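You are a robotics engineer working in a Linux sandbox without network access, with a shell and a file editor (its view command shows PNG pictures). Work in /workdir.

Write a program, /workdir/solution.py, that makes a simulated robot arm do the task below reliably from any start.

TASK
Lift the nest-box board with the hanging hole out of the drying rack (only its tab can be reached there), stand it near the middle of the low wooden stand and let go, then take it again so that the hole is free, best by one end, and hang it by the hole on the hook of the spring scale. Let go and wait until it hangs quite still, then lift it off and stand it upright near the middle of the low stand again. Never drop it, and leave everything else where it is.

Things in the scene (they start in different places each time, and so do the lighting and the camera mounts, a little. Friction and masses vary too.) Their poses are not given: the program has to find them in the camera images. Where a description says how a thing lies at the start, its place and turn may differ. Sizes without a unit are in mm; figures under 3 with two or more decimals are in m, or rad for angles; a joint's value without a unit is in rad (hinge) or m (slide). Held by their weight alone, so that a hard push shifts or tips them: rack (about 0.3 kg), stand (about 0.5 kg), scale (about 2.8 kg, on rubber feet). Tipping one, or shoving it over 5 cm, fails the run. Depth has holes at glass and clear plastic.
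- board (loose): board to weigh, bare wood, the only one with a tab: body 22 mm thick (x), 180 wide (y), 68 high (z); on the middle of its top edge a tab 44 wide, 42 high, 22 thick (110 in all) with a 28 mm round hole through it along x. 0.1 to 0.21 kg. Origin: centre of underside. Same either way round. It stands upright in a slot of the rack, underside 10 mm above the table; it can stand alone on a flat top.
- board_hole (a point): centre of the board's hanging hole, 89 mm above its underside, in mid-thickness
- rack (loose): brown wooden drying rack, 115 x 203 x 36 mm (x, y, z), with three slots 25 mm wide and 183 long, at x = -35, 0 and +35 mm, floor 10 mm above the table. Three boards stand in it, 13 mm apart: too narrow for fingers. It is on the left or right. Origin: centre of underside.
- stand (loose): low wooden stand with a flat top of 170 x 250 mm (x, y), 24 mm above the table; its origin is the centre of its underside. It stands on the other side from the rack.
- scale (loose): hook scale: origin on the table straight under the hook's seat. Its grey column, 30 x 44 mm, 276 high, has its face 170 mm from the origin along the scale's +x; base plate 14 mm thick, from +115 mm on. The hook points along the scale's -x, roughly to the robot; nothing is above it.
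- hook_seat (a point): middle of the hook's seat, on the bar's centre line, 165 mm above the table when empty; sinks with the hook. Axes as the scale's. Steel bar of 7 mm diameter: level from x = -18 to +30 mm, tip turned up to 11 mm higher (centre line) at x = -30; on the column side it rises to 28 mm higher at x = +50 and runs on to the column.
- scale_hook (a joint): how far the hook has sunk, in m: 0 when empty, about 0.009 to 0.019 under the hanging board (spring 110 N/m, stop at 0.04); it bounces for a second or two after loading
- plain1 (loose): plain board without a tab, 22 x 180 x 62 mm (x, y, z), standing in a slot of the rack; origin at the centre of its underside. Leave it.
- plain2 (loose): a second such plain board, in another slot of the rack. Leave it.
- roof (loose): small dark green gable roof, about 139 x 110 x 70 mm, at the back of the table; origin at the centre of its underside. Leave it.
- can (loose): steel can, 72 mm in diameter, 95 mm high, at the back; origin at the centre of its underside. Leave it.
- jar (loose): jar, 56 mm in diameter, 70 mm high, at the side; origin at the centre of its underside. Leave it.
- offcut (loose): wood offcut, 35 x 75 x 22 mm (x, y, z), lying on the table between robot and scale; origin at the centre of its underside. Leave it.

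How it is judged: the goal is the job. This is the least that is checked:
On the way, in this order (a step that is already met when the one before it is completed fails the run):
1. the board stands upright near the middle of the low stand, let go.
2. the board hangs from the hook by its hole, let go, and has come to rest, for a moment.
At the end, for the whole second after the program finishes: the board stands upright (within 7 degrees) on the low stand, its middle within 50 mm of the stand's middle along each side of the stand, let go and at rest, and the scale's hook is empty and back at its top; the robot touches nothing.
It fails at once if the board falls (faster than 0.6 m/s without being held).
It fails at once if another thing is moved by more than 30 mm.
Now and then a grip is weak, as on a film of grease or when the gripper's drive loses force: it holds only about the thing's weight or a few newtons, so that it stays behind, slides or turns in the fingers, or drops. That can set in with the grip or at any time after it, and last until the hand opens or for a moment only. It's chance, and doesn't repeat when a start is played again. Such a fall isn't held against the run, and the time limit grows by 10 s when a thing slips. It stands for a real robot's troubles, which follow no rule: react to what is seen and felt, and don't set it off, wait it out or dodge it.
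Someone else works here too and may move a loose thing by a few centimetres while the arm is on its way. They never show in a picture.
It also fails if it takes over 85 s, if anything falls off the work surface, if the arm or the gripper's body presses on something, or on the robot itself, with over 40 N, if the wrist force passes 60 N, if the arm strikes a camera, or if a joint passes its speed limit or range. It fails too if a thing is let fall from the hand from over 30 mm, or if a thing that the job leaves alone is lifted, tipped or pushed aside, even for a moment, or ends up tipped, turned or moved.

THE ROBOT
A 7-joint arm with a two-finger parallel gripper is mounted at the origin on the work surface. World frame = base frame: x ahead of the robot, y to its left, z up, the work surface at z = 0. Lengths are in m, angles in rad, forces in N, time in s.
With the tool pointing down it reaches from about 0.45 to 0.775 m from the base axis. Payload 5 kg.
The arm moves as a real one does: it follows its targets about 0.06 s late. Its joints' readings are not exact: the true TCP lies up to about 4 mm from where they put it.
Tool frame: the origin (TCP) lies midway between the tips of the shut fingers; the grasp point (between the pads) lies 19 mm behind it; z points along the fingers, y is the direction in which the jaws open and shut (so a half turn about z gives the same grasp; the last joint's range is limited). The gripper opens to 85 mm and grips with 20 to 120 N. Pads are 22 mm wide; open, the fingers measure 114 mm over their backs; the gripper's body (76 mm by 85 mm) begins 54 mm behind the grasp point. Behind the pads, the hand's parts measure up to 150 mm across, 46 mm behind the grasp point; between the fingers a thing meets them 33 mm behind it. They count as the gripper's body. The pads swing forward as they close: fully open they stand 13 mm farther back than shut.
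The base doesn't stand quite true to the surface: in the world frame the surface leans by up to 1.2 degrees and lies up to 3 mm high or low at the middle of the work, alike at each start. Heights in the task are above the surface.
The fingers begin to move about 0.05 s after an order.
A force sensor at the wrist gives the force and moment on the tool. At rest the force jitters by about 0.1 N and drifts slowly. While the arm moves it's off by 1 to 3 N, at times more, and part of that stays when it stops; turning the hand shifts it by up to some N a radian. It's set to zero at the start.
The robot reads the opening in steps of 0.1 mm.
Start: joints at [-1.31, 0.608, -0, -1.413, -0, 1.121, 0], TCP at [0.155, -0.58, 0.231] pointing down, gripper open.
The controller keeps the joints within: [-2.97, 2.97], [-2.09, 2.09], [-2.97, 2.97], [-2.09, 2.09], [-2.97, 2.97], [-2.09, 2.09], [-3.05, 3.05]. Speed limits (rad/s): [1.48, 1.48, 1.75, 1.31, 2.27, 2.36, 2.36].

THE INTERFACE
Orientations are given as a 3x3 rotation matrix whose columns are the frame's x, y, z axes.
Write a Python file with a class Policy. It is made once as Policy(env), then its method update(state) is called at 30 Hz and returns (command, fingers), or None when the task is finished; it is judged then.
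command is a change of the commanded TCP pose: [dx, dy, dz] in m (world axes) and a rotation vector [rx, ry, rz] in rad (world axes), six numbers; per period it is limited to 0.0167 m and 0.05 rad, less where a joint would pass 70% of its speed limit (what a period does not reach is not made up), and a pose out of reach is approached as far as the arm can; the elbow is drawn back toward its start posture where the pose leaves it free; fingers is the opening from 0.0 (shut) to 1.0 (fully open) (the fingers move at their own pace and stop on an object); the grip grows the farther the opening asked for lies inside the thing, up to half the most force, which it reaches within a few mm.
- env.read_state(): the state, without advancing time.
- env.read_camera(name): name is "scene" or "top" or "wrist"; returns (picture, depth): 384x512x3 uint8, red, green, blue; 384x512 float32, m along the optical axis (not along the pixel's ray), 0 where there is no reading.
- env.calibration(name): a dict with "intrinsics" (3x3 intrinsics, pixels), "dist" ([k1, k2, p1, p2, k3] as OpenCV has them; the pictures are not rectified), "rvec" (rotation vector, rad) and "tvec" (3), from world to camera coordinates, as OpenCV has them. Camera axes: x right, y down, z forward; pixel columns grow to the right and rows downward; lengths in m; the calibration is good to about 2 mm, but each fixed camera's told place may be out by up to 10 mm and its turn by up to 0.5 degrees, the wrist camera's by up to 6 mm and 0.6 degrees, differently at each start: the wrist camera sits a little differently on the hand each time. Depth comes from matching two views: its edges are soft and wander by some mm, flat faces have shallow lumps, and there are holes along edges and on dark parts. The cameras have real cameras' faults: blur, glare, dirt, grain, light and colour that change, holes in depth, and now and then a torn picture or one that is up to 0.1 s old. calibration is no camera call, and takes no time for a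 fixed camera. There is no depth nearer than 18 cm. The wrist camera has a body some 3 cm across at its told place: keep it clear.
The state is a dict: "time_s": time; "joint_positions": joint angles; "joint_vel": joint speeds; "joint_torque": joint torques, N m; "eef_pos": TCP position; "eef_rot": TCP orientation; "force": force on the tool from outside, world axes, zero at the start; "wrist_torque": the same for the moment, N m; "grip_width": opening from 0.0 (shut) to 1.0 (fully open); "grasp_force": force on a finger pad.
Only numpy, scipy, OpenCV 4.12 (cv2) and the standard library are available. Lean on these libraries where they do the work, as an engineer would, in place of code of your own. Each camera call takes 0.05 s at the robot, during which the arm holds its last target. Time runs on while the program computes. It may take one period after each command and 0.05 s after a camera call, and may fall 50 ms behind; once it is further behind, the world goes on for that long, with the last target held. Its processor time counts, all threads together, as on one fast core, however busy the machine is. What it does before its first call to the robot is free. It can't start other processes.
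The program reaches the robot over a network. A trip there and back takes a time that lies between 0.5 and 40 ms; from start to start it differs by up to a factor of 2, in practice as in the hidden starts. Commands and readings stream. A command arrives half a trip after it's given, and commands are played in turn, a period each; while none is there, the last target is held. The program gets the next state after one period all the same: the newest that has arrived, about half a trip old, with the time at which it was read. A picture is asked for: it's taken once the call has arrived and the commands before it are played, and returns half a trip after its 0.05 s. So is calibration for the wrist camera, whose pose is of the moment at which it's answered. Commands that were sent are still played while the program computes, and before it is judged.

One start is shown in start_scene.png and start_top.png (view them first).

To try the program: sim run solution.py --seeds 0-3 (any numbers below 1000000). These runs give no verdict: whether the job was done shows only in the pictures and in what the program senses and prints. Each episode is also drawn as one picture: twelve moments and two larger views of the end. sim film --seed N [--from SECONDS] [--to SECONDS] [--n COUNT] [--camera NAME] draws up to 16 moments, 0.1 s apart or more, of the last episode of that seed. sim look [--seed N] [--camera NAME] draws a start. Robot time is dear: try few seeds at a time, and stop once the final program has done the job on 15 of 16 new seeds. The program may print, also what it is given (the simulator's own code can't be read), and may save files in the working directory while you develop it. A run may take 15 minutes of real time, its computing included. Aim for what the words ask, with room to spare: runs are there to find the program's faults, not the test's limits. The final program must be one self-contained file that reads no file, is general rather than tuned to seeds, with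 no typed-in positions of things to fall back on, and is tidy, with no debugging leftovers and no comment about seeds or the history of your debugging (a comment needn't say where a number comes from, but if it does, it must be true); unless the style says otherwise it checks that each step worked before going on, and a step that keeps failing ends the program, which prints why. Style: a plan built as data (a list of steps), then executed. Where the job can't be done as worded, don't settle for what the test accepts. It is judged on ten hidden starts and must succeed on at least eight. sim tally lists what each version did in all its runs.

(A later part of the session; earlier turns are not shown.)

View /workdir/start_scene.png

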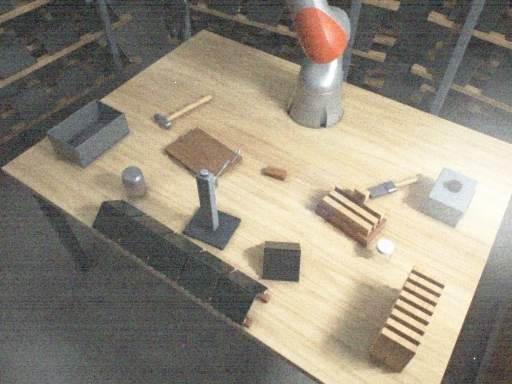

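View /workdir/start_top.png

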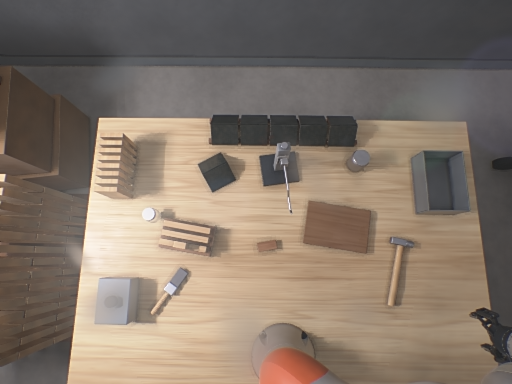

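```bash
cd /workdir; rm data/r2247317* data/r2247326* data/r224660*; cat > f.py <<'E'
import pickle,sys,numpy as np
np.set_printoptions(precision=2,suppress=True,linewidth=170)
L=pickle.load(open(sys.argv[1],'rb'));a,b=map(float,sys.argv[2:4])
for st,T,o in L['states']:
    if a<st['time_s']<b: print(round(st['time_s'],2),st['eef_pos']*1e3,o,round(st['grip_width']*85,1),round(st['grasp_force'],1),st['force'],st['wrist_torque'])
E
python3 f.py data/r2246863_11.pkl 6.1 9; ulimit -f
```

View /workdir/pics/film_14_0.png

View /workdir/pics/film_14_1.png

```text
6.12 [ 510.69 -277.06   76.25] 0.0 84.5 0.0 [ 0.11 -0.06 -0.08] [-0.02  0.   -0.  ]
6.16 [ 510.69 -277.05   76.26] 0.0 80.5 0.0 [ 0.08  0.04 -0.1 ] [-0.01  0.01 -0.  ]
6.19 [ 510.69 -277.05   76.26] 0.0 76.2 0.0 [-0.03 -0.05 -0.43] [-0.    0.01 -0.  ]
6.22 [ 510.69 -277.05   76.26] 0.0 71.7 0.0 [-0.11 -0.03 -0.35] [-0.01  0.01 -0.  ]
6.26 [ 510.69 -277.05   76.26] 0.0 67.2 0.0 [ 0.02  0.05 -0.09] [-0.01  0.01 -0.  ]
6.29 [ 510.69 -277.05   76.26] 0.0 62.4 0.0 [-0.06 -0.26 -0.15] [-0.01  0.02  0.  ]
6.33 [ 510.69 -277.05   76.25] 0.0 57.6 0.0 [ 0.04 -0.32 -0.03] [-0.01  0.02  0.  ]
6.36 [ 510.69 -277.05   76.26] 0.0 52.6 0.0 [ 0.06 -0.04 -0.24] [-0.01  0.01  0.  ]
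6.39 [ 510.69 -277.05   76.26] 0.0 47.5 0.0 [ 0.03 -0.24 -0.02] [-0.01  0.01  0.  ]
6.42 [ 510.69 -277.06   76.26] 0.0 42.4 0.0 [-0.07 -0.07 -0.44] [-0.01  0.   -0.  ]
6.46 [ 510.69 -277.06   76.26] 0.0 37.2 0.0 [ 0.   -0.12 -0.24] [-0.    0.   -0.01]
6.49 [ 510.69 -277.05   76.26] 0.0 32.0 0.0 [ 0.16  0.   -0.27] [-0.02  0.   -0.  ]
6.53 [ 510.69 -277.05   76.26] 0.0 26.8 0.0 [-0.08  0.03 -0.32] [-0.01  0.01  0.01]
6.56 [ 510.68 -277.06   76.26] 0.0 21.6 16.8 [-2.42 -0.96 -0.4 ] [-0.12  0.31 -0.03]
6.59 [ 510.76 -277.07   76.32] 0.0 21.0 58.4 [-0.02  0.35  1.34] [0.07 0.   0.03]
6.62 [ 510.75 -277.07   76.31] 0.0 21.0 58.5 [-0.12  0.19  1.41] [ 0.05 -0.04  0.03]
6.66 [ 510.76 -277.07   76.31] 0.0 21.0 58.5 [0.06 0.31 1.56] [ 0.03 -0.05  0.01]
6.69 [ 510.76 -277.07   76.31] 0.0 21.0 58.5 [0.06 0.18 1.52] [ 0.03 -0.04  0.02]
6.72 [ 510.76 -277.07   76.31] 0.0 21.0 58.5 [0.35 0.04 1.57] [ 0.03 -0.05  0.02]
7.16 [ 510.66 -277.05   76.24] 0.0 21.8 2.5 [-0.24  0.26 -0.2 ] [-0.    0.09 -0.01]
7.19 [ 510.65 -277.05   76.25] 0.0 21.8 2.4 [-0.08  0.1  -0.35] [-0.01  0.07 -0.02]
7.22 [ 510.62 -277.03   76.32] 0.0 21.8 2.5 [-0.38  0.15 -0.43] [-0.02  0.11 -0.02]
7.26 [ 510.63 -277.05   76.42] 0.0 21.8 2.5 [-0.55  0.01 -0.29] [-0.02  0.13 -0.02]
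7.29 [ 510.64 -277.06   76.47] 0.0 21.8 2.5 [-0.52  0.31 -0.59] [-0.03  0.13 -0.02]
7.33 [ 510.64 -277.06   76.49] 0.0 21.8 2.5 [-0.16  0.1  -0.3 ] [-0.03  0.14 -0.02]
7.36 [ 510.65 -277.06   76.49] 0.0 21.8 2.5 [-0.2  -0.12 -0.6 ] [-0.03  0.13 -0.02]
7.39 [ 510.64 -277.06   76.49] 0.0 21.8 2.5 [-0.34 -0.08 -0.38] [-0.03  0.12 -0.03]
7.42 [ 510.64 -277.06   76.49] 0.0 21.8 2.5 [-0.39 -0.02 -0.67] [-0.04  0.12 -0.02]
7.46 [ 510.64 -277.06   76.49] 0.0 21.8 2.5 [-0.49 -0.03 -0.24] [-0.04  0.12 -0.01]
7.49 [ 510.65 -277.06   76.49] 0.0 21.8 2.5 [-0.32 -0.03 -0.4 ] [-0.05  0.12 -0.02]
7.53 [ 510.65 -277.06   76.49] 0.0 21.8 2.5 [-0.29 -0.13 -0.49] [-0.04  0.12 -0.02]
7.56 [ 510.65 -277.06   76.49] 0.0 21.8 2.5 [-0.16 -0.23 -0.43] [-0.05  0.11 -0.02]
7.59 [ 510.65 -277.07   76.49] 0.0 21.8 2.5 [-0.27 -0.11 -0.38] [-0.06  0.11 -0.01]
7.62 [ 510.65 -277.07   76.49] 0.0 21.8 2.5 [-0.34 -0.02 -0.75] [-0.04  0.11 -0.01]
7.66 [ 510.65 -277.06   76.49] 0.0 21.8 2.5 [-0.18  0.12 -0.5 ] [-0.05  0.11 -0.01]
7.69 [ 510.65 -277.06   76.49] 0.0 21.8 2.4 [ 0.13  0.11 -0.42] [-0.04  0.11 -0.02]
7.72 [ 510.65 -277.07   76.49] 0.0 21.8 2.4 [-0.42 -0.26 -0.34] [-0.05  0.1  -0.02]
7.76 [ 510.65 -277.07   76.49] 0.0 21.8 2.4 [-0.16  0.04 -0.54] [-0.05  0.1  -0.02]
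7.79 [ 510.65 -277.07   76.49] 0.0 21.8 2.4 [-0.14 -0.08 -0.63] [-0.05  0.1  -0.02]
7.83 [ 510.65 -277.06   76.49] 0.0 21.8 2.4 [-0.25 -0.12 -0.45] [-0.05  0.1  -0.01]
7.86 [ 510.65 -277.07   76.49] 0.0 21.8 2.4 [-0.29 -0.24 -0.51] [-0.06  0.09 -0.02]
7.89 [ 510.65 -277.07   76.49] 0.0 21.8 2.4 [-0.07 -0.19 -0.36] [-0.06  0.09 -0.02]
7.92 [ 510.65 -277.07   76.49] 0.0 21.8 2.4 [-0.21 -0.09 -0.27] [-0.05  0.09 -0.02]
7.96 [ 510.66 -277.07   76.49] 0.0 21.8 2.4 [-0.25 -0.2  -0.29] [-0.06  0.09 -0.01]
7.99 [ 510.66 -277.07   76.49] 0.0 21.8 2.4 [-0.14 -0.27 -0.5 ] [-0.06  0.08 -0.01]
8.03 [ 510.66 -277.07   76.5 ] 0.0 21.8 2.4 [-0.1  -0.36 -0.33] [-0.06  0.09 -0.02]
8.06 [ 510.65 -277.07   76.49] 0.0 21.8 2.4 [-0.05 -0.16 -0.54] [-0.05  0.09 -0.01]
8.09 [ 510.66 -277.07   76.49] 0.0 21.8 2.4 [-0.16  0.02 -0.28] [-0.06  0.09 -0.02]
8.12 [ 510.66 -277.07   76.5 ] 0.0 21.8 2.4 [-0.2  -0.11 -0.36] [-0.05  0.08 -0.02]
8.16 [ 510.66 -277.07   76.49] 0.0 21.8 2.4 [-0.12 -0.19 -0.3 ] [-0.06  0.08 -0.02]
8.19 [ 510.66 -277.07   76.5 ] 0.0 21.8 2.4 [-0.04 -0.06 -0.07] [-0.06  0.09 -0.02]
8.22 [ 510.66 -277.07   76.5 ] 0.0 21.8 2.4 [-0.04 -0.33 -0.2 ] [-0.05  0.07 -0.01]
8.26 [ 510.66 -277.07   76.5 ] 0.0 21.8 2.4 [ 0.24 -0.09 -0.28] [-0.05  0.08 -0.01]
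8.29 [ 510.66 -277.07   76.5 ] 0.0 21.8 2.4 [-0.14 -0.01 -0.47] [-0.06  0.08 -0.02]
8.32 [ 510.66 -277.07   76.5 ] 0.0 21.8 2.4 [-0.11 -0.45 -0.42] [-0.06  0.08 -0.02]
8.36 [ 510.66 -277.07   76.49] 0.0 21.8 2.4 [-0.12 -0.27 -0.42] [-0.05  0.08 -0.02]
8.39 [ 510.66 -277.07   76.5 ] 0.0 21.8 2.4 [-0.24 -0.33 -0.34] [-0.06  0.09 -0.02]
8.43 [ 510.66 -277.07   76.5 ] 0.0 21.8 2.4 [ 0.01 -0.18 -0.51] [-0.06  0.09 -0.02]
8.46 [ 510.66 -277.07   76.5 ] 0.0 21.8 2.4 [ 0.   -0.   -0.31] [-0.05  0.08 -0.02]
8.49 [ 510.66 -277.07   76.5 ] 0.0 21.8 2.4 [ 0.06 -0.22 -0.48] [-0.06  0.08 -0.02]
8.53 [ 510.66 -277.07   76.5 ] 0.0 21.8 2.4 [-0.35 -0.16 -0.34] [-0.06  0.09 -0.02]
8.56 [ 510.66 -277.07   76.49] 0.0 21.8 2.4 [ 0.05 -0.01 -0.19] [-0.07  0.09 -0.01]
8.59 [ 510.66 -277.07   76.5 ] 0.0 21.8 2.4 [-0.12 -0.1  -0.4 ] [-0.05  0.08 -0.02]
8.62 [ 510.66 -277.08   76.5 ] 0.0 21.8 2.4 [-0.05 -0.26 -0.34] [-0.06  0.08 -0.02]
8.66 [ 510.66 -277.07   76.5 ] 0.0 21.8 2.4 [-0.22 -0.13 -0.57] [-0.06  0.09 -0.01]
unlimited
```

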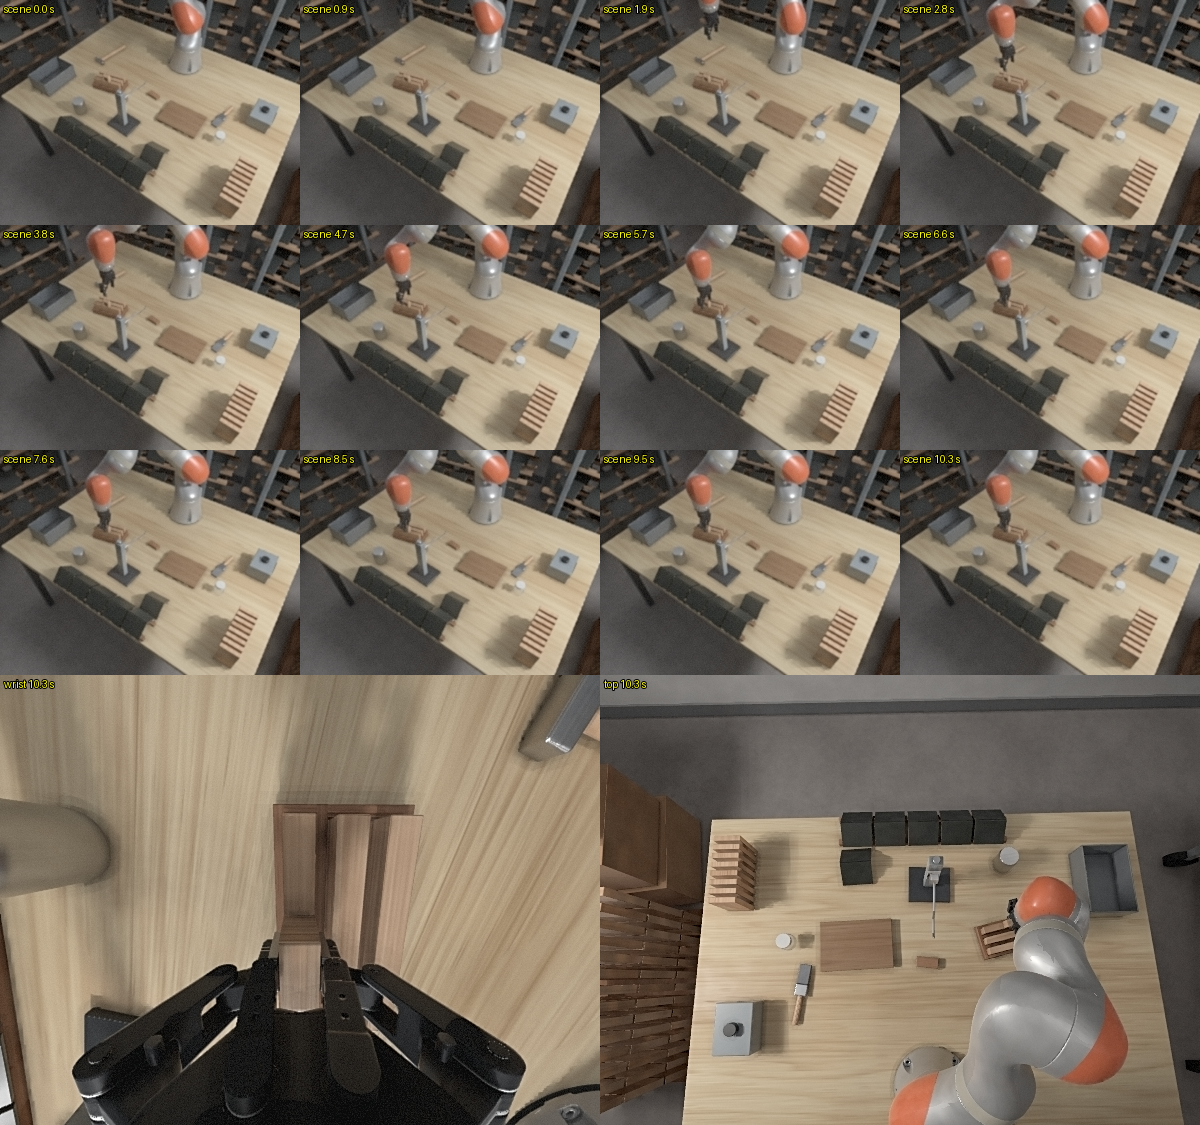

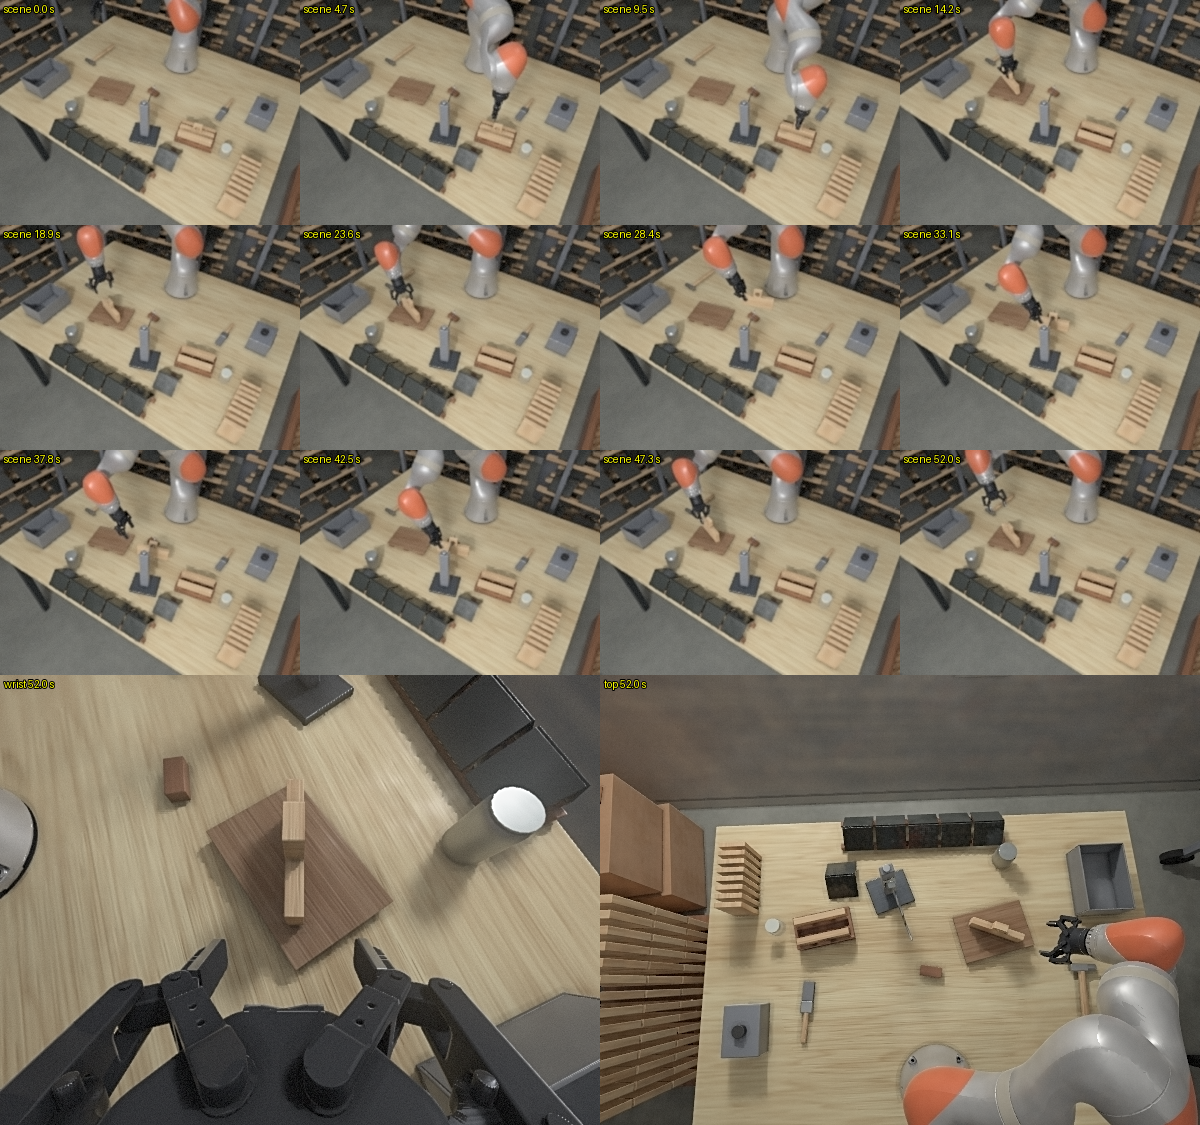

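```bash
cd /workdir; python3 - <<'E'
s=open('p1.py').read()
s=s.replace('''def wrist_camera_offset(''','''def search_upright(view):
    """Pose of the board if it is upright anywhere: on the table, the stand, the hook or in the rack."""
    for blob in blobs(view.valid & (view.height > TAB.z - 0.012) & (view.height < SEAT_HEIGHT + 0.01), 7):
        points = view.points[blob & view.valid]
        centre, sides, yaw = bounding_box(points[:, :2])
        if np.all(np.abs(sides - TAB[:2]) < 0.014):
            try:
                return locate_board(view, pose(*centre, np.percentile(points[:, 2], 80) - TAB.z, yaw))
            except StepFailed:
                continue
    return None


def search_lying(view, stand):
    """Pose of the board if it lies on a face, even aslant; its x axis is the upper face's normal."""
    on_stand = outside(STAND, apply(inv(stand), view.points)[..., :2]) < 0.006
    low = view.valid & (view.height > np.where(on_stand, STAND.z + 0.012, 0.014)) & (view.height < 0.075)
    hidden = ~view.valid | (view.height >= 0.075)
    for blob in blobs(low | (hidden & ndimage.binary_closing(low, np.ones((11, 11)))), 7):
        points = face = view.points[blob & low]
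        if len(points) < 600:
            break
        for tolerance in (0.008, 0.004, 0.003):
            centre = face.mean(0)
            normal = np.linalg.eigh(np.cov(face.T))[1][:, 0]
            face = points[np.abs((points - centre) @ normal) < tolerance]
        normal = [0, 0, 1] if abs(normal[2]) > np.cos(0.05) else normal * np.sign(normal[2])
        plane = frame(Rotation.align_vectors([normal], [[0, 0, 1]])[0].as_matrix(), centre)
        middle, sides, yaw = bounding_box(apply(inv(plane), face)[:, :2])
        if np.all(np.abs(sides - (TAB.z, BODY.y)) < 0.014):
            tab_first = middle @ [np.cos(yaw), np.sin(yaw)] > 0  # the face's centroid lies toward the body
            box = plane @ pose(*middle, 0, yaw if tab_first else yaw + np.pi)
            return box @ pose(-TAB.z / 2, 0, -BODY.x / 2) @ LYING
    return None


def wrist_camera_offset(''')
s=s.replace('''def yaw_of(T):''','''def raised(T, height):
    return pose(z=height) @ T


def backed_off(T, distance):
    """A TCP pose drawn back along the fingers."""
    return T @ pose(z=-distance)


def yaw_of(T):''')
s=s.replace('''SPRING = 110.0
''','''SPRING = 110.0
LYING = np.array([[0, 0, 1, 0], [0, -1, 0, 0], [1, 0, 0, 0], [0, 0, 0, 1.0]])  # the board face up, its tab along +x
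''')
s=s.replace('''SHOULDER_HEIGHT, UPPER''','''POINTING_DOWN = np.diag([1.0, -1, -1, 1])
SHOULDER_HEIGHT, UPPER''')
open('p1.py','w').write(s)
E
cat > p2.py <<'E'
# ---------------------------------------------------------------- the arm

def wrist_point(T):
    """The wrist's centre, seen from the shoulder, with the TCP at T."""
    return apply(T, [0, 0, -WRIST_TO_TCP]) - [0, 0, SHOULDER_HEIGHT]


def main_joints(T):
    """Base, shoulder and elbow angles with the TCP at T and the elbow upright."""
    x, y, z = wrist = wrist_point(T)
    elbow = np.arccos(np.clip((wrist @ wrist - UPPER_ARM ** 2 - FOREARM ** 2) / (2 * UPPER_ARM * FOREARM), -1, 1))
    lean = np.arctan2(FOREARM * np.sin(elbow), UPPER_ARM + FOREARM * np.cos(elbow))
    return np.array([np.arctan2(y, x), np.arctan2(np.hypot(x, y), z) - lean, elbow])


def reach_margin(T):
    """How far T is within the arm's reach and its wrist joints' ranges, in m (0.1 m to the radian)."""
    distance = np.linalg.norm(wrist_point(T))
    base, shoulder, elbow = main_joints(T)
    wrist = (inv(pose(yaw=base, pitch=shoulder + elbow)) @ T @ pose(yaw=np.pi))[:3, :3]
    twist, bend, spin = np.arctan2(wrist[1, 2], wrist[0, 2]), np.arccos(wrist[2, 2]), np.arctan2(wrist[2, 1], -wrist[2, 0])
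    return min(distance - 0.414, 0.79 - distance, 0.1 * min(2.0 - abs(twist), bend - 0.2, 2.05 - bend, 2.95 - abs(spin)))


def clearance(T, obstacles):
    """Distance from the obstacle points to hand and wrist, taken as a row of balls."""
    behind, radii = np.array([[0.06, 0.11, 0.16, 0.21, 0.26, 0.31], [0.06, 0.07, 0.07, 0.07, 0.085, 0.085]])
    return np.min(obstacles.query(apply(T, np.outer(behind, [0, 0, -1])))[0] - radii)


def trajectory(poses, speed, blend):
    """One pose per period along straight lines, with the corners rounded over blend periods."""
    times = [0.0]
    for a, b in zip(poses, poses[1:]):
        times.append(times[-1] + max(np.linalg.norm(b[:3, 3] - a[:3, 3]) / speed,
                                     Rotation.from_matrix(a[:3, :3].T @ b[:3, :3]).magnitude() / 1.0,
                                     np.max(np.abs(main_joints(b) - main_joints(a))) / 0.7, 1e-3))
    poses = np.array(poses)
    ticks = np.clip(np.arange(2 - blend, np.ceil(times[-1] * RATE) + blend) / RATE, 0, times[-1])
    quats = Slerp(times, Rotation.from_matrix(poses[:, :3, :3]))(ticks).as_quat()
    quats *= np.cumprod(np.r_[1, np.sign((quats[1:] * quats[:-1]).sum(1))])[:, None]
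    path = np.column_stack([np.interp(ticks, times, poses[:, i, 3]) for i in range(3)] + [quats])
    path = np.lib.stride_tricks.sliding_window_view(path, blend, axis=0).mean(-1)
    return [frame(R, p) for R, p in zip(Rotation.from_quat(path[:, 3:]).as_matrix(), path[:, :3])]


class Robot:
    """Motion, gripper and cameras. Methods that take time are generators of commands."""

    def __init__(self, env):
        self.env = env
        self.state = env.read_state()
        self.level = np.eye(4)  # the table frame in the world
        self.target = self.hand
        self.opening = 1.0
        self.least_grip = None  # pad force under which a motion fails; None while the grip is not watched
        self.camera_offset = np.zeros(3)
        self.rays = {}

    @property
    def hand(self):
        return inv(self.level) @ frame(self.state["eef_rot"], self.state["eef_pos"])

    @property
    def width(self):
        return self.state["grip_width"] * MAX_OPENING

    @property
    def holding(self):
        return self.opening < 0.6 and 0.015 < self.width < 0.05

    def camera_pose(self, calibration):
        return inv(self.level) @ inv(frame(cv2.Rodrigues(calibration["rvec"])[0], calibration["tvec"]))

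    def look(self, name="wrist"):
        _, depth = self.env.read_camera(name)
        calibration = self.env.calibration(name)
        if name not in self.rays:
            pixels = np.dstack(np.indices(depth.shape, np.float32)[::-1]).reshape(-1, 1, 2)
            rays = cv2.undistortPoints(pixels, calibration["intrinsics"], calibration["dist"])
            self.rays[name] = np.dstack([rays.reshape(*depth.shape, 2), np.ones_like(depth)])
        camera = self.camera_pose(calibration)
        if name == "wrist":
            camera[:3, 3] += self.hand[:3, :3] @ self.camera_offset
        return View(depth, self.rays[name], calibration["intrinsics"], camera)

    def calibrate(self):
        """Level the frame with the fixed cameras and find the wrist camera's true place on the hand."""
        a, b, _ = np.mean([self.look(name).table for name in ("top", "scene")], axis=0)
        middle = np.array([0.55, 0, 0])  # of the work, where the table is within a few mm of zero height
        tilt = Rotation.from_rotvec([b, -a, 0])
        self.level = self.level @ frame(tilt.as_matrix(), middle - tilt.apply(middle))
        self.target = self.hand
        calibration = self.env.calibration("wrist")
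        mount = inv(self.hand) @ self.camera_pose(calibration)
        offset = np.median([wrist_camera_offset(*self.env.read_camera("wrist"), calibration["intrinsics"], mount)
                            for _ in range(3)], axis=0)
        self.camera_offset = np.clip(offset, -0.006, 0.006)

    def command(self, T):
        """The command that takes the target to T."""
        axes = self.level[:3, :3]
        turn = Rotation.from_matrix(T[:3, :3] @ self.target[:3, :3].T).as_rotvec()
        change = np.r_[axes @ (T[:3, 3] - self.target[:3, 3]), axes @ turn]
        self.target = T
        return change, self.opening

    def wait(self, seconds):
        """Hold still; returns the mean force felt meanwhile."""
        forces = []
        for _ in range(round(seconds * RATE)):
            yield self.command(self.target)
            forces.append(self.state["force"])
        return np.mean(forces, axis=0)

    def follow(self, poses, speed, force_limit, blend=8):
        """Run through the poses; returns True if a force stopped it. Brakes and fails if the grip goes."""
        rest = self.state["force"]
        for T in trajectory([self.target, *poses], speed, blend) + [poses[-1]] * 6:
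            free, stride = self.hand, T[:3, 3] - self.target[:3, 3]
            yield self.command(T)
            if np.linalg.norm(self.state["force"] - rest) > force_limit:
                for back in trajectory([self.target, free], 0.4, 1):
                    yield self.command(back)
                yield from self.wait(0.2)
                return True
            if self.least_grip is not None and not (self.holding and self.state["grasp_force"] >= self.least_grip):
                for share in (0.8, 0.6, 0.4, 0.2):
                    yield self.command(pose(*share * stride) @ self.target)
                raise StepFailed("the grip went weak" if self.holding else "the board came out of the fingers")
        return False

    def move(self, *poses, speed=0.35, force_limit=12.0):
        """Go through the poses and stop at the last, without bumping into anything."""
        if len(poses) == 1 and np.allclose(poses[0], self.target):
            return
        for _ in range(3):
            require(not (yield from self.follow(poses, speed, force_limit)), "the hand met resistance")
            for _ in range(6):
                if np.abs(inv(self.hand) @ self.target - np.eye(4)).max() < 0.001:
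                    return
                yield self.command(self.target)
            self.target, poses = self.hand, poses[-1:]
        raise StepFailed("a pose is out of reach")

    def close(self, thickness):
        """Grip a thing of the given thickness, and watch the grip from then on."""
        self.opening = 0.0
        for _ in range(round(1.2 * RATE)):
            yield self.command(self.target)
            if self.state["grasp_force"] > FIRM_GRIP:
                break
        yield from self.wait(0.1)
        require(abs(self.width - thickness) < 0.004, "the fingers did not close on the board")
        require(self.state["grasp_force"] > FIRM_GRIP, "the grip is weak")
        self.least_grip = FIRM_GRIP

    def loosen(self):
        """Ease the grip until the board can turn in it."""
        width = self.width
        for inside in np.arange(0.005, 0, -0.00015):
            if self.state["grasp_force"] < 16:
                break
            self.opening = (width - inside) / MAX_OPENING
            yield self.command(self.target)

    def open(self):
        self.least_grip, self.opening = None, 1.0
        for _ in range(round(1.5 * RATE)):
            if self.width > 0.08:
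                return
            yield self.command(self.target)
        raise StepFailed("the fingers did not open")


# ---------------------------------------------------------------- grips: the TCP in the board's frame

END_GRASP = np.array([BODY.y / 2 - 0.019, BODY.z - 0.017])  # y and z of the grasp point at an end
VIEW_DISTANCE = 0.12  # backed off so far from an end grip, the wrist camera has depth on the whole board


def face_grip(side, y, z, tilt):
    """Jaws across the thickness, hand leaning by tilt toward the end at side * y, camera on the other side."""
    return pose(0, side * y, z, -side * np.pi / 2, -tilt) @ POINTING_DOWN @ pose(z=GRASP_BEHIND_TCP)


def tab_grip(side):
    return face_grip(side, 0, HOLE_HEIGHT, 0)


def tab_viewpoint(side):
    return face_grip(side, 0.04, HOLE_HEIGHT + 0.115, 0)


def end_grip(side, tilt):
    return face_grip(side, *END_GRASP, tilt)


def lying_grip(lean, spin):
    """Jaws across the tab's width, hand leaning from the face's normal to the tab, tips just off the support."""
    height = 0.004 + 0.016 * np.cos(lean) + OPEN_PAD_TIP[0] * abs(np.sin(lean)) - BODY.x / 2
    return inv(LYING) @ pose(0.096, 0, height, 0, lean) @ POINTING_DOWN @ pose(z=GRASP_BEHIND_TCP, yaw=spin)


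def drooped(grip, angle):
    """A face grip after the board has turned in it, the end on the camera's side going down."""
    pivot = pose(z=-GRASP_BEHIND_TCP)
    return grip @ pivot @ pose(pitch=angle) @ inv(pivot)


# ---------------------------------------------------------------- the job

OVER_HOOK = SEAT_HEIGHT + 0.055  # a height that clears the whole bar
# The hole's way onto the hook, as (x, z) in the seat's frame: in at the tip's height, then low along the seat.
THREADING = [(-0.054, 0.009), (-0.036, 0.009), (-0.027, 0.004), (0.005, 0.004)]
RIGHTING_LEAN = 0.78


class Job:
    """The steps, the recovery, and what is known about the things."""

    def __init__(self, robot):
        self.robot = robot
        self.board = self.stand = self.seat = None  # poses, as last seen
        self.obstacles = None  # tree of points on the taller things
        self.side = self.tilt = None  # the end to take the board by, and the hand's lean
        self.grip = None  # the grip in use
        self.first_droop = 0.0  # as measured when the fingers closed
        self.lean = self.spin = None  # of the grip on a lying board
        self.empty_force = None
        self.weight = np.mean(BOARD_WEIGHTS)
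        self.weighed = False

    # -- seeing

    def measure(self, locate, guess):
        """Locate a thing with the wrist camera, until two pictures agree; returns its pose and the last view."""
        found, reason = [], "the pictures of a thing disagree"
        for _ in range(5):
            view = self.robot.look()
            try:
                T = locate(view, guess)
            except StepFailed as failure:
                reason = str(failure)
                continue
            for other in found:
                turn = yaw_of(inv(T) @ other)
                if np.linalg.norm(T[:3, 3] - other[:3, 3]) < 0.002 and abs(turn) < 0.02:
                    return pose(*(T[:3, 3] + other[:3, 3]) / 2, yaw_of(T) + turn / 2), view
            found.append(T)
        raise StepFailed(reason)

    def unmoved(self, view, T, radius, lowest):
        return any(not has_shifted(view, self.robot.look(), T, radius, lowest) for _ in range(2))

    def droop(self):
        """The least angle by which the held board must have turned down, given what is seen behind it."""
        x, y = (a.ravel() for a in np.meshgrid([-0.004, 0, 0.004], np.arange(0, BODY.y / 2, 0.001)))
        top = np.c_[x, -self.side * y, np.where(y < TAB.y / 2, TAB.z, BODY.z)]
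        angles = np.r_[np.arange(0, 0.1, 0.005), np.arange(0.1, 1.5, 0.04)]
        view, hand = self.robot.look(), self.robot.hand
        points = np.concatenate([apply(hand @ inv(drooped(self.grip, angle)), top) for angle in angles])
        fits = view.sees_through(points).reshape(len(angles), -1).sum(1) <= 3
        return angles[np.argmax(fits)] if fits.any() else angles[-1]

    def check_grip(self):
        allowed = self.first_droop + (0.025 if self.by_end else 0.1)
        require(any(self.droop() < allowed for _ in range(2)), "the board slipped in the fingers")

    # -- places and ways

    @property
    def by_end(self):
        return abs(self.grip[1, 3]) > TAB.y / 2

    def spot_on_stand(self):
        """The board's pose on the middle of the stand, turned to face the robot as far as the stand allows."""
        turn = np.clip(bearing(self.stand) - yaw_of(self.stand), -0.6, 0.6)
        return self.stand @ pose(z=STAND.z, yaw=turn)

    def hole_at(self, x, z):
        """The board's pose with the hole's centre at (x, z) in the seat's frame."""
        return self.seat @ pose(x, 0, z - HOLE_HEIGHT)

    def hanging(self):
        return self.hole_at(THREADING[-1][0], BAR_RADIUS - HOLE_RADIUS - self.weight / SPRING)

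    def end_viewpoint(self):
        return backed_off(self.board @ end_grip(self.side, self.tilt), VIEW_DISTANCE)

    def standoff(self):
        """How far before the seat (x) the board is lowered and raised: as far as the arm reaches."""
        for x in np.arange(-0.09, THREADING[0][0], 0.005):
            if reach_margin(self.hole_at(x, THREADING[0][1]) @ self.grip) > 0.004:
                return x
        return THREADING[0][0]

    def choose(self, options, poses_of):
        """The first option whose TCP poses leave room to spare, or else the one that leaves the most."""
        def margin(option):
            return min(0.015, *(min(reach_margin(T), clearance(T, self.obstacles)) for T in poses_of(option)))

        best = max(options, key=margin)
        require(margin(best) > -0.005, "the hand cannot get at the board")
        return best

    def choose_end_grip(self):
        """Lean the hand away from the scale, unless the hook is then out of reach."""
        def poses_of(option):
            on_stand = self.spot_on_stand() @ end_grip(*option)
            return on_stand, backed_off(on_stand, VIEW_DISTANCE), self.hole_at(*THREADING[0]) @ end_grip(*option)

        outer = np.sign((inv(self.seat) @ self.stand)[1, 3])
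        options = [(side, tilt) for side in (outer, -outer) for tilt in (0.52, 0.65, 0.35, 0.78)]
        self.side, self.tilt = self.choose(options, poses_of)

    def travel(self, goal):
        """Go to goal on an arc about the base; near the scale it is above the hook and short of the column."""
        ends = np.array([self.robot.target, goal])
        radii, heights, angles = np.hypot(*ends[:, :2, 3].T), ends[:, 2, 3], [bearing(T) for T in ends]
        height = heights.max()
        sides = apply(inv(self.seat), ends[:, :3, 3])[:, 1]
        if sides.min() < 0.13 and sides.max() > -0.13:
            radii[:] = min(0.48, np.hypot(*apply(self.seat, [COLUMN_FROM_SEAT, 0, 0])[:2]) - 0.16)
            height = max(height, OVER_HOOK + HOLE_HEIGHT - GRASP_BEHIND_TCP)
        # Half way the hand points down, spun to between its two ends: so the last joint stays within its range.
        first, last = (pose(yaw=-angle) @ T for angle, T in zip(angles, ends))
        spin = np.mean([np.arctan2(T[0, 1], -T[1, 1]) for T in (first, last)])
        turns = Slerp([0, 0.5, 1], Rotation.from_matrix([T[:3, :3] for T in (first, pose(yaw=spin) @ POINTING_DOWN, last)]))
        arc = [pose(yaw=np.interp(k, [0, 1], angles)) @ frame(turns(k).as_matrix(), (np.interp(k, [0, 1], radii), 0, height))
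               for k in np.linspace(0.25, 0.75, 5)]
        above = [raised(T, max(0, height - 0.04 - T[2, 3])) for T in ends]
        yield from self.robot.move(above[0], *arc, above[1], goal)

    # -- taking and setting down

    def take(self, grip, viewpoint, clear):
        """From viewpoint (TCP in the board's frame), close in on the upright board and grip it.

        That it has not been moved is checked with the fingertips just clear of it, and again before they close.
        """
        robot = self.robot
        for _ in range(3):
            self.board, view = self.measure(locate_board, self.board)
            for distance, speed in ((clear, 0.2), (0, 0.08)):
                yield from robot.move(backed_off(self.board @ grip, distance), speed=speed, force_limit=6)
                if not self.unmoved(view, self.board, 0.13, self.board[2, 3] + 0.02):
                    break
            else:
                break
            print("the board was moved: looking again")
            yield from robot.move(backed_off(self.board @ grip, 0.07), self.board @ viewpoint, speed=0.2)
        else:
            raise StepFailed("the board keeps moving")
        self.empty_force = yield from robot.wait(0.2)
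        self.grip = grip
        yield from robot.close(BODY.x)
        self.first_droop = np.median([self.droop() for _ in range(3)])
        require(self.first_droop < (0.06 if self.by_end else 0.3), "the board is not in the fingers as planned")

    def touch_down(self, depth):
        """Lower the hand slowly, by depth at most; returns whether the board touched."""
        return (yield from self.robot.follow([raised(self.robot.target, -depth)], 0.01, 3.0, blend=3))

    def set_down(self, board, slow_from):
        """Lower the held board to its pose, feeling for the support over the last slow_from, and let go."""
        robot = self.robot
        goal = board @ self.grip
        yield from robot.move(raised(goal, max(0.04, slow_from)), raised(goal, slow_from), speed=0.08, force_limit=6)
        robot.least_grip = None
        touched = yield from self.touch_down(slow_from + 0.008)
        # A weak grip gives way before the force rises; the board is down all the same.
        require(touched or robot.holding, "the board came out of the fingers")
        self.board = board
        yield from robot.open()

    # -- steps of the plan

    def survey(self):
        self.robot.calibrate()
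        view = self.robot.look("top")
        self.stand, self.board, self.seat = survey_stand(view), survey_rack(view), survey_scale(view)
        tall = view.points[view.valid & (view.height > 0.035) & (view.height < 0.3) & (view.points[..., 0] > 0.25)]
        bar = np.concatenate([np.linspace(a, b, 8) for a, b in zip(BAR_LINE, BAR_LINE[1:])])
        self.obstacles = KDTree(np.r_[tall[::3], apply(self.seat, bar)])
        self.choose_end_grip()
        yield from self.robot.wait(0.1)

    def take_by_tab(self):
        viewpoint = self.board @ tab_viewpoint(self.side)
        if np.linalg.norm(viewpoint[:3, 3] - self.robot.target[:3, 3]) > 0.01:
            yield from self.travel(viewpoint)
        yield from self.take(tab_grip(self.side), tab_viewpoint(self.side), 0.038)

    def lift_out(self):
        robot = self.robot
        yield from robot.move(raised(robot.target, 0.02), speed=0.06, force_limit=8)
        self.check_grip()
        robot.least_grip = 0  # from here on the stand is the nearest safe place, even with a weak grip
        yield from robot.move(raised(robot.target, 0.06), speed=0.15, force_limit=8)

    def carry_to_stand(self):
        yield from self.travel(raised(self.spot_on_stand() @ self.grip, 0.05))

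    def stand_board(self):
        """A board held by the tab may have slid down unseen, so it is lowered slowly for longer."""
        if self.by_end:
            self.check_grip()
        self.stand, _ = self.measure(locate_stand, self.stand)
        yield from self.set_down(self.spot_on_stand(), 0.006 if self.by_end else 0.03)
        yield from self.robot.move(backed_off(self.robot.target, 0.06), self.end_viewpoint(), speed=0.2)

    def check_standing(self):
        yield from self.robot.move(self.end_viewpoint())
        self.board, _ = self.measure(locate_board, self.board)
        self.stand, _ = self.measure(locate_stand, self.stand)
        require(self.whereabouts() == "on the stand", "the board does not stand near the stand's middle")

    def take_by_end(self):
        grip = end_grip(self.side, self.tilt)
        yield from self.take(grip, backed_off(grip, VIEW_DISTANCE), 0.04)

    def lift_from_stand(self):
        yield from self.robot.move(raised(self.robot.target, 0.012), speed=0.06)
        force = yield from self.robot.wait(0.2)
        self.check_grip()
        self.weight = np.clip((self.empty_force - force)[2], *BOARD_WEIGHTS)

    def face_hook(self):
        """Look at the hook from above, then bring the hole before its tip."""
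        robot = self.robot
        high, low = OVER_HOOK + HOLE_HEIGHT - SEAT_HEIGHT, THREADING[0][1]
        for _ in range(3):
            viewpoint = self.hole_at(self.standoff(), high) @ self.grip
            yield from robot.move(raised(robot.target, viewpoint[2, 3] - robot.target[2, 3] - 0.02), viewpoint)
            self.check_grip()
            self.seat, view = self.measure(locate_hook, self.seat)
            x = self.standoff()
            for way in ([(x, high), (x, low)], THREADING[:1]):
                yield from robot.move(*(self.hole_at(*p) @ self.grip for p in way), speed=0.18, force_limit=6)
                self.check_grip()
                if not self.unmoved(view, self.seat @ pose(COLUMN_FROM_SEAT), 0.1, 0.008):
                    break
            else:
                return
            print("the scale was moved: looking again")
            yield from robot.move(self.hole_at(x, low) @ self.grip, speed=0.18)
        raise StepFailed("the scale keeps moving")

    def hang(self):
        """Thread the hole over the hook, lower the board until the spring carries it, and let go."""
        robot = self.robot
        yield from robot.move(*(self.hole_at(*p) @ self.grip for p in THREADING[1:]), speed=0.025, force_limit=4.5)
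        self.check_grip()
        self.board = self.hanging()
        yield from robot.move(self.board @ self.grip, speed=0.035, force_limit=6)
        yield from robot.open()

    def wait_until_still(self):
        """Watch the heights of the hanging board's two ends until they stay put for longer than a swing."""
        robot = self.robot
        yield from robot.move(self.end_viewpoint(), speed=0.2)
        start, samples, still = robot.state["time_s"], [], False
        while not still:
            view = robot.look()
            local = apply(inv(self.board), view.points[view.near(self.board, 0.1)])
            top = local[(outside(BODY, local[:, :2]) < -0.003) & (np.abs(local[:, 2] - BODY.z) < 0.025)]
            ends = [top[end * top[:, 1] > 0.05, 2] for end in (-1, 1)]
            yield from robot.wait(1 / RATE)
            waited = robot.state["time_s"] - start
            if min(map(len, ends)) > 30:
                samples.append((waited, *map(np.median, ends)))
            recent = np.array([heights for time, *heights in samples if time > waited - 1.2])
            require(len(recent) or waited < 1.2, "the board is not on the hook")
            require(waited < 15, "the board does not come to rest")
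            still = waited > 1.3 and len(recent) >= 4 and recent.std(0).max() < 0.0004
        self.board, _ = self.measure(locate_board, self.board)
        require(self.whereabouts() == "on the hook", "the board does not hang by its hole")
        sunk = (self.hole_at(0, BAR_RADIUS - HOLE_RADIUS) - self.board)[2, 3]
        print(f"the board hangs still; the hook has sunk {sunk * 1000:.0f} mm")
        self.weighed = True

    def lift_off(self):
        """Raise the board until the hook is back at its top, and draw it off over the tip."""
        robot = self.robot
        x, y, _ = (inv(self.seat) @ self.board)[:3, 3]
        along = np.clip(x, BAR_LINE[1, 0] + BODY.x / 2, BAR_LINE[2, 0] - BODY.x / 2)
        self.seat = self.seat @ pose(x - along, y)  # the hanging board shows best where the seat is
        yield from robot.move(self.hole_at(along, THREADING[-1][1]) @ self.grip, speed=0.05, force_limit=6)
        self.check_grip()
        yield from robot.move(*(self.hole_at(*p) @ self.grip for p in THREADING[-2::-1]), speed=0.03, force_limit=4.5)
        self.check_grip()

    def carry_back(self):
        """Clear the hook sideways, then go over the stand."""
        away = self.hole_at(self.standoff(), THREADING[0][1])
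        aside = away @ pose(y=0.13 * np.sign((inv(self.seat) @ self.stand)[1, 3]))
        yield from self.robot.move(*(T @ self.grip for T in (away, aside, raised(self.spot_on_stand(), 0.05))), speed=0.25)

    # -- steps for a board that has fallen over

    def take_lying(self):
        robot = self.robot
        options = [(lean, spin) for lean in (RIGHTING_LEAN, 0.55, 0.25, 0, -0.35, -0.7) for spin in (0, np.pi)]
        self.lean, self.spin = self.choose(options, lambda option: (
            self.board @ lying_grip(*option), backed_off(self.board @ lying_grip(*option), 0.08)))
        yield from self.travel(backed_off(self.board @ lying_grip(self.lean, self.spin), 0.08))
        yield from self.grip_lying()

    def grip_lying(self):
        robot = self.robot
        self.grip = lying_grip(self.lean, self.spin)
        yield from robot.move(backed_off(self.board @ self.grip, 0.012), speed=0.12, force_limit=6)
        if (yield from robot.follow([self.board @ self.grip], 0.02, 3.0, blend=3)):
            yield from robot.move(backed_off(robot.target, 0.012), speed=0.05)
            self.grip = inv(self.board) @ robot.target
        yield from robot.close(TAB.y)
        yield from robot.move(raised(robot.target, 0.02), backed_off(raised(robot.target, 0.02), 0.06), speed=0.12)

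    def improve_lying_grip(self):
        """If the hand leans too little to set the board upright, lay it on the stand and take it afresh."""
        if self.lean > 0.5:
            return
        better = lying_grip(RIGHTING_LEAN, self.spin)
        options = [self.stand @ pose(z=STAND.z + BODY.x / 2, yaw=yaw) @ pose(-0.045) @ LYING
                   for yaw in np.arange(12) * np.pi / 6]
        board = self.choose(options, lambda T: (T @ self.grip, T @ better, raised(T @ better, 0.08)))
        yield from self.travel(raised(board @ self.grip, 0.04))
        yield from self.set_down(board, 0.01)
        self.lean = RIGHTING_LEAN
        yield from self.robot.move(raised(self.robot.target, 0.01), backed_off(board @ better, 0.012))
        yield from self.grip_lying()

    def set_upright(self):
        turns = sorted(np.arange(-11, 13) * np.pi / 12, key=lambda turn: abs(fold(turn)))
        board = self.choose([self.spot_on_stand() @ pose(yaw=turn) for turn in turns],
                            lambda T: (T @ self.grip, raised(T @ self.grip, 0.08), backed_off(T @ self.grip, 0.05)))
        yield from self.travel(raised(board @ self.grip, 0.06))
        yield from self.set_down(board, 0.015)
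        yield from self.robot.move(raised(backed_off(self.robot.target, 0.03), 0.05), speed=0.2)
        self.board = self.within_wrist_range(board)

    # -- recovery

    def within_wrist_range(self, board):
        """The upright board's pose, or the same turned half round, whichever suits the hand's last joint."""
        turn = fold(yaw_of(board) - bearing(board) - self.side * 0.7) + self.side * 0.7
        return pose(*board[:3, 3], bearing(board) + turn)

    def whereabouts(self):
        """Where the upright board is, as a key of WAY_ON."""
        x, y, z = apply(inv(self.seat) @ self.board, [0, 0, HOLE_HEIGHT])
        if np.hypot(x, y) < 0.06 and 0.003 < BAR_RADIUS - HOLE_RADIUS - z < 0.026:
            return "on the hook"
        offset = inv(self.spot_on_stand()) @ self.board
        if np.hypot(*offset[:2, 3]) < 0.035 and abs(offset[2, 3]) < 0.006 and (self.weighed or abs(yaw_of(offset)) < 0.25):
            return "on the stand"
        return "upright elsewhere"

    def leave_on_hook(self):
        """With the hook in the hole, let the spring take the board; returns whether it did."""
        robot = self.robot
        slipped = drooped(self.grip, self.droop())
        hole = apply(robot.hand @ inv(slipped), [0, 0, HOLE_HEIGHT])
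        x, y, z = apply(inv(self.seat), hole)
        if x < THREADING[1][0] or abs(y) > 0.02 or not -0.038 < z < 0.02:
            return False
        along = self.seat[:3, 0] * (THREADING[-1][0] - x)
        if (yield from robot.follow([pose(*along) @ robot.target], 0.025, 5.0)):
            return False
        hole = apply(robot.hand @ inv(drooped(self.grip, self.droop())), [0, 0, HOLE_HEIGHT])
        self.board = self.hanging()
        yield from robot.follow([pose(*apply(self.board, [0, 0, HOLE_HEIGHT]) - hole) @ robot.target], 0.035, 6.0)
        return True

    def pivot_onto_stand(self):
        """Set a board that droops from an end grip on its far corner, and lay it down about that corner."""
        robot = self.robot
        self.board = spot = self.spot_on_stand()
        arm = END_GRASP + [BODY.y / 2, 0]  # from the far corner to the grasp point
        radius, level = np.hypot(*arm), np.arctan2(arm[1], arm[0])
        lift = radius + 0.03 - arm[1]

        def on_arc(angle):
            y, z = radius * np.array([np.cos(angle), np.sin(angle)]) - arm
            return spot @ pose(0, self.side * y, z) @ self.grip

        x, y, z = (inv(self.seat) @ robot.target @ inv(self.grip))[:3, 3]
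        if abs(y) < 0.12 and z + HOLE_HEIGHT < 0.1:
            yield from robot.move(self.hole_at(self.standoff(), z + HOLE_HEIGHT) @ self.grip, speed=0.04, force_limit=8)
        over = raised(spot @ self.grip, lift)
        yield from robot.move(raised(robot.target, max(0, over[2, 3] - robot.target[2, 3])), over, speed=0.15)
        steepest = min(np.pi / 2, level + self.droop() + 0.1)
        yield from robot.move(raised(on_arc(steepest), 0.02), speed=0.12, force_limit=5)
        yield from self.touch_down(0.02)
        for _ in range(2):
            rest = [T for T in map(on_arc, np.linspace(steepest, level + 0.03, 15)) if T[2, 3] < robot.target[2, 3] + 0.002]
            if not rest or not (yield from robot.follow(rest, 0.06, 6.0 if robot.opening == 0 else 15.0)):
                break
            yield from robot.loosen()
        yield from self.touch_down(0.012)

    def put_down(self):
        """Bring the held board to the nearest support; returns whether it is then thought to be upright."""
        robot = self.robot
        board = robot.target @ inv(self.grip)
        if self.by_end and (yield from self.leave_on_hook()):
            return True
        for support in (self.board, self.spot_on_stand()):
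            x, y, z = board[:3, 3] - support[:3, 3]
            if np.hypot(x, y) < 0.025 and z < (0.06 if self.by_end else 0.035):
                yield from robot.follow([raised(robot.target, min(0, 0.02 - z))], 0.04, 4.0)
                yield from self.touch_down(min(z, 0.02) + 0.002)
                self.board = pose(*board[:2, 3], support[2, 3], yaw_of(board))
                return board[2, 2] > 0.99
        if self.by_end:
            yield from self.pivot_onto_stand()
            return True
        yield from self.travel(raised(pose(*(self.spot_on_stand() - board)[:3, 3]) @ robot.target, 0.06))
        yield from self.touch_down(0.08)
        return False

    def search(self):
        """Look for the board from high above; returns its whereabouts."""
        robot = self.robot
        for radius in (0.43, 0.36):
            yield from self.travel(pose(yaw=np.clip(bearing(robot.target), -0.4, 0.4)) @ pose(radius, 0, 0.33) @ POINTING_DOWN)
            for _ in range(2):
                view = robot.look()
                upright = search_upright(view)
                if upright is not None:
                    self.board = self.within_wrist_range(upright)
                    return self.whereabouts()
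                lying = search_lying(view, locate_stand(view, self.stand))
                if lying is not None:
                    self.board = lying
                    return "lying"
        raise StepFailed("the board is neither upright nor flat anywhere in sight")

    def recover(self):
        """Get the board out of the hand safely and find it; returns its whereabouts."""
        robot = self.robot
        robot.least_grip = None
        yield from robot.wait(0.2)
        upright = False
        if robot.holding:
            upright = (yield from self.put_down()) and robot.holding
        yield from robot.open()
        if robot.target[2, 3] < OVER_HOOK:
            yield from robot.move(backed_off(robot.target, 0.07), speed=0.2)
        if upright:
            return self.whereabouts()
        place = yield from self.search()
        if place in ("on the stand", "on the hook"):
            yield from self.travel(self.end_viewpoint())
        return place


# ---------------------------------------------------------------- the plan

Step = namedtuple("Step", "name action")

SURVEY = [Step("find the things", Job.survey)]
STANDING = [Step("check that it stands", Job.check_standing)]
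FETCH = [
    Step("take the board by its tab", Job.take_by_tab),
    Step("lift it out", Job.lift_out),
    Step("carry it to the stand", Job.carry_to_stand),
    Step("stand it", Job.stand_board),
    *STANDING,
]
HANG = [
    Step("take it by one end", Job.take_by_end),
    Step("lift it from the stand", Job.lift_from_stand),
    Step("bring it before the hook", Job.face_hook),
    Step("hang it", Job.hang),
]
RETURN = [
    Step("wait until it hangs still", Job.wait_until_still),
    Step("take it again", Job.take_by_end),
    Step("lift it off", Job.lift_off),
    Step("carry it back", Job.carry_back),
    Step("stand it again", Job.stand_board),
    *STANDING,
]
RIGHT = [
    Step("take the lying board", Job.take_lying),
    Step("get a grip to right it with", Job.improve_lying_grip),
    Step("set it upright", Job.set_upright),
]

PLAN = SURVEY + FETCH + HANG + RETURN

# After a failure: the steps that bring the board onto the stand from where it was found.
WAY_ON = {"lying": RIGHT + FETCH, "upright elsewhere": FETCH, "on the stand": STANDING, "on the hook": RETURN}
MAX_FAILURES = 3


class Policy:
    def __init__(self, env):
        self.robot = Robot(env)
        self.commands = self.execute(Job(self.robot))

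    def update(self, state):
        self.robot.state = state
        return next(self.commands, None)

    def execute(self, job):
        recovery = Step("put the board down and find it", Job.recover)
        steps, failures = list(PLAN), Counter()
        while steps:
            step = steps.pop(0)
            print(f"{self.robot.state['time_s']:5.1f} s  {step.name}")
            try:
                place = yield from step.action(job)
            except StepFailed as failure:
                failures[step] += 1
                print(f"         failed: {failure}")
                if failures[step] == MAX_FAILURES:
                    print(f"Giving up: '{step.name}' failed {MAX_FAILURES} times, last because {failure}.")
                    return
                steps = list(PLAN) if step in SURVEY else [recovery]
                continue
            if step is recovery:
                print(f"         the board is {place}")
                steps = WAY_ON[place] + ([] if job.weighed or place == "on the hook" else HANG + RETURN)
        print("Done: the board was weighed and stands on the stand.")
E
python3 - <<'E'
s=open('/workdir/p1.py').read()
s=s.replace("from scipy.spatial.transform","from scipy.spatial import KDTree\nfrom scipy.spatial.transform").replace("GRASP_BEHIND_TCP = 0.019\n","GRASP_BEHIND_TCP = 0.019\nFIRM_GRIP = 30.0\n").replace("RESUME says","WAY_ON says")
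open('/workdir/p1.py','w').write(s)
s=open('/workdir/devtail.py').read()
s=s.replace("_g=Job.far_end_gap","_g=Job.droop").replace("Job.far_end_gap=_gg","Job.droop=_gg").replace("round(r*1e3,1)","round(np.degrees(r),1)")
s=s.replace("v.depth,v.intrinsics,v.camera,s.hand,_log.get('im')","cv2.imencode('.png',(v.depth*1e4).clip(0,65535).astype(np.uint16))[1],v.intrinsics,v.camera,s.hand,cv2.imencode('.jpg',_log['im'])[1]")
s=s.replace("v=_look(s,name);_log['views'].append((s.state['time_s'],name,cv2.imencode('.png',(v.depth*1e4).clip(0,65535).astype(np.uint16))[1],v.intrinsics,v.camera,s.hand,cv2.imencode('.jpg',_log['im'])[1]));return v",
"v=_look(s,name);_log['views'].append((s.state['time_s'],name,v.depth,v.intrinsics,v.camera,s.hand,_log['im']));return v")
s=s.replace("            f=f'data","            _log['views']=[(t,n,cv2.imencode('.png',(d*1e4).clip(0,65535).astype(np.uint16))[1],K,c,h,cv2.imencode('.jpg',im)[1]) for t,n,d,K,c,h,im in _log['views']]\n            f=f'data")
s=s.replace("if k!='robot'","if k not in('robot','obstacles')")
s=s.replace("    def update(s,st):\n        r=super().update(st);","    def update(s,st):\n        r=_inject(s,st,super().update(st));")
s=s.replace("class Policy(_P):","def _inject(s,st,r):return r\nclass Policy(_P):")
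open('/workdir/devtail.py','w').write(s)
E
sh mk.sh; cat > t2.py <<'E'
from solution import *
import pickle
np.set_printoptions(precision=2,suppress=True,linewidth=160)
# droop sign, grips
for side in(1,-1):
    g=end_grip(side,.52);print('far end z after droop',apply(g@inv(drooped(g,.2)),[0,-side*.09,.068]))
print(lying_grip(.78,0))
V,log,info=pickle.load(open('data/e7.pkl','rb'))
for n in V:
    st=V[n]['state'];T=frame(st['eef_rot'],st['eef_pos'])
    base,sh,el=main_joints(T);w=(inv(pose(yaw=base,pitch=sh+el))@T@pose(yaw=np.pi))[:3,:3]
    print(n,st['joint_positions'],np.array([base,sh,el,np.arctan2(w[1,2],w[0,2]),np.arccos(w[2,2]),np.arctan2(w[2,1],-w[2,0])]),round(reach_margin(T),3))
# grip choice over plausible layouts
rng=np.random.default_rng(0);from collections import Counter;C=Counter()
for _ in range(300):
    j=Job(None);r=rng.uniform(.42,.56);b=rng.uniform(-.2,.2);j.seat=pose(r*np.cos(b),r*np.sin(b),.165,b+rng.uniform(-.25,.25))
    s=rng.choice([-1,1]);j.stand=j.seat@pose(rng.uniform(-.05,.1),s*rng.uniform(.23,.33));j.stand=pose(*j.stand[:2,3],0,rng.uniform(-.3,.3))
    bar=np.concatenate([np.linspace(a,b,8) for a,b in zip(BAR_LINE,BAR_LINE[1:])]+[np.linspace([.17,y,-.1],[.17,y,.12],10) for y in(-.022,.022)])
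    j.obstacles=KDTree(apply(j.seat,bar))
    try:j.choose_end_grip();C[(int(j.side*s),j.tilt)]+=1
    except StepFailed:C['none']+=1
print(C)
E
python3 t2.py
```

```text
far end z after droop [-0.   -0.09  0.04]
far end z after droop [-0.    0.09  0.04]
[[-0.7   0.   -0.71 -0.  ]
 [ 0.    1.    0.    0.  ]
 [ 0.71  0.   -0.7   0.08]
 [ 0.    0.    0.    1.  ]]
start [-1.31  0.61  0.   -1.41 -0.    1.12  0.  ] [-1.31  0.61  1.41  0.    1.12  0.  ] 0.092
rack [-0.55  0.48  0.19 -1.75 -0.1   0.91  0.82] [-0.4   0.48  1.75  0.01  0.91  0.73] 0.071
pre [-0.56  0.77  0.09 -1.59 -0.07  0.78  0.69] [-0.5   0.77  1.59  0.01  0.78  0.63] 0.058
lifted [-0.53  0.64  0.04 -1.56 -0.02  0.93  0.65] [-0.5   0.64  1.56  0.01  0.93  0.63] 0.073
stand [ 0.34  0.43  0.18 -1.7  -0.09  1.01  2.15] [ 0.48  0.42  1.7  -0.    1.01  2.08] 0.081
board [ 0.89  0.93 -0.11 -1.13 -0.26  1.47  2.49] [ 0.83  0.93  1.13 -0.34  1.49  2.53] 0.042
pre2 [ 0.86  1.   -0.15 -1.32 -0.26  1.21  2.5 ] [ 0.77  1.    1.32 -0.38  1.23  2.58] 0.037
grip2 [ 0.87  1.   -0.16 -1.32 -0.25  1.21  2.49] [ 0.77  1.    1.32 -0.38  1.23  2.58] 0.037
scale [ 0.7   0.32 -0.27 -1.94 -0.43  1.14  2.23] [ 0.47  0.31  1.94 -0.51  1.18  2.3 ] 0.048
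Counter({(1, 0.52): 252, (1, 0.65): 14, (1, 0.78): 12, (-1, 0.35): 10, (-1, 0.52): 7, (1, 0.35): 5})
```

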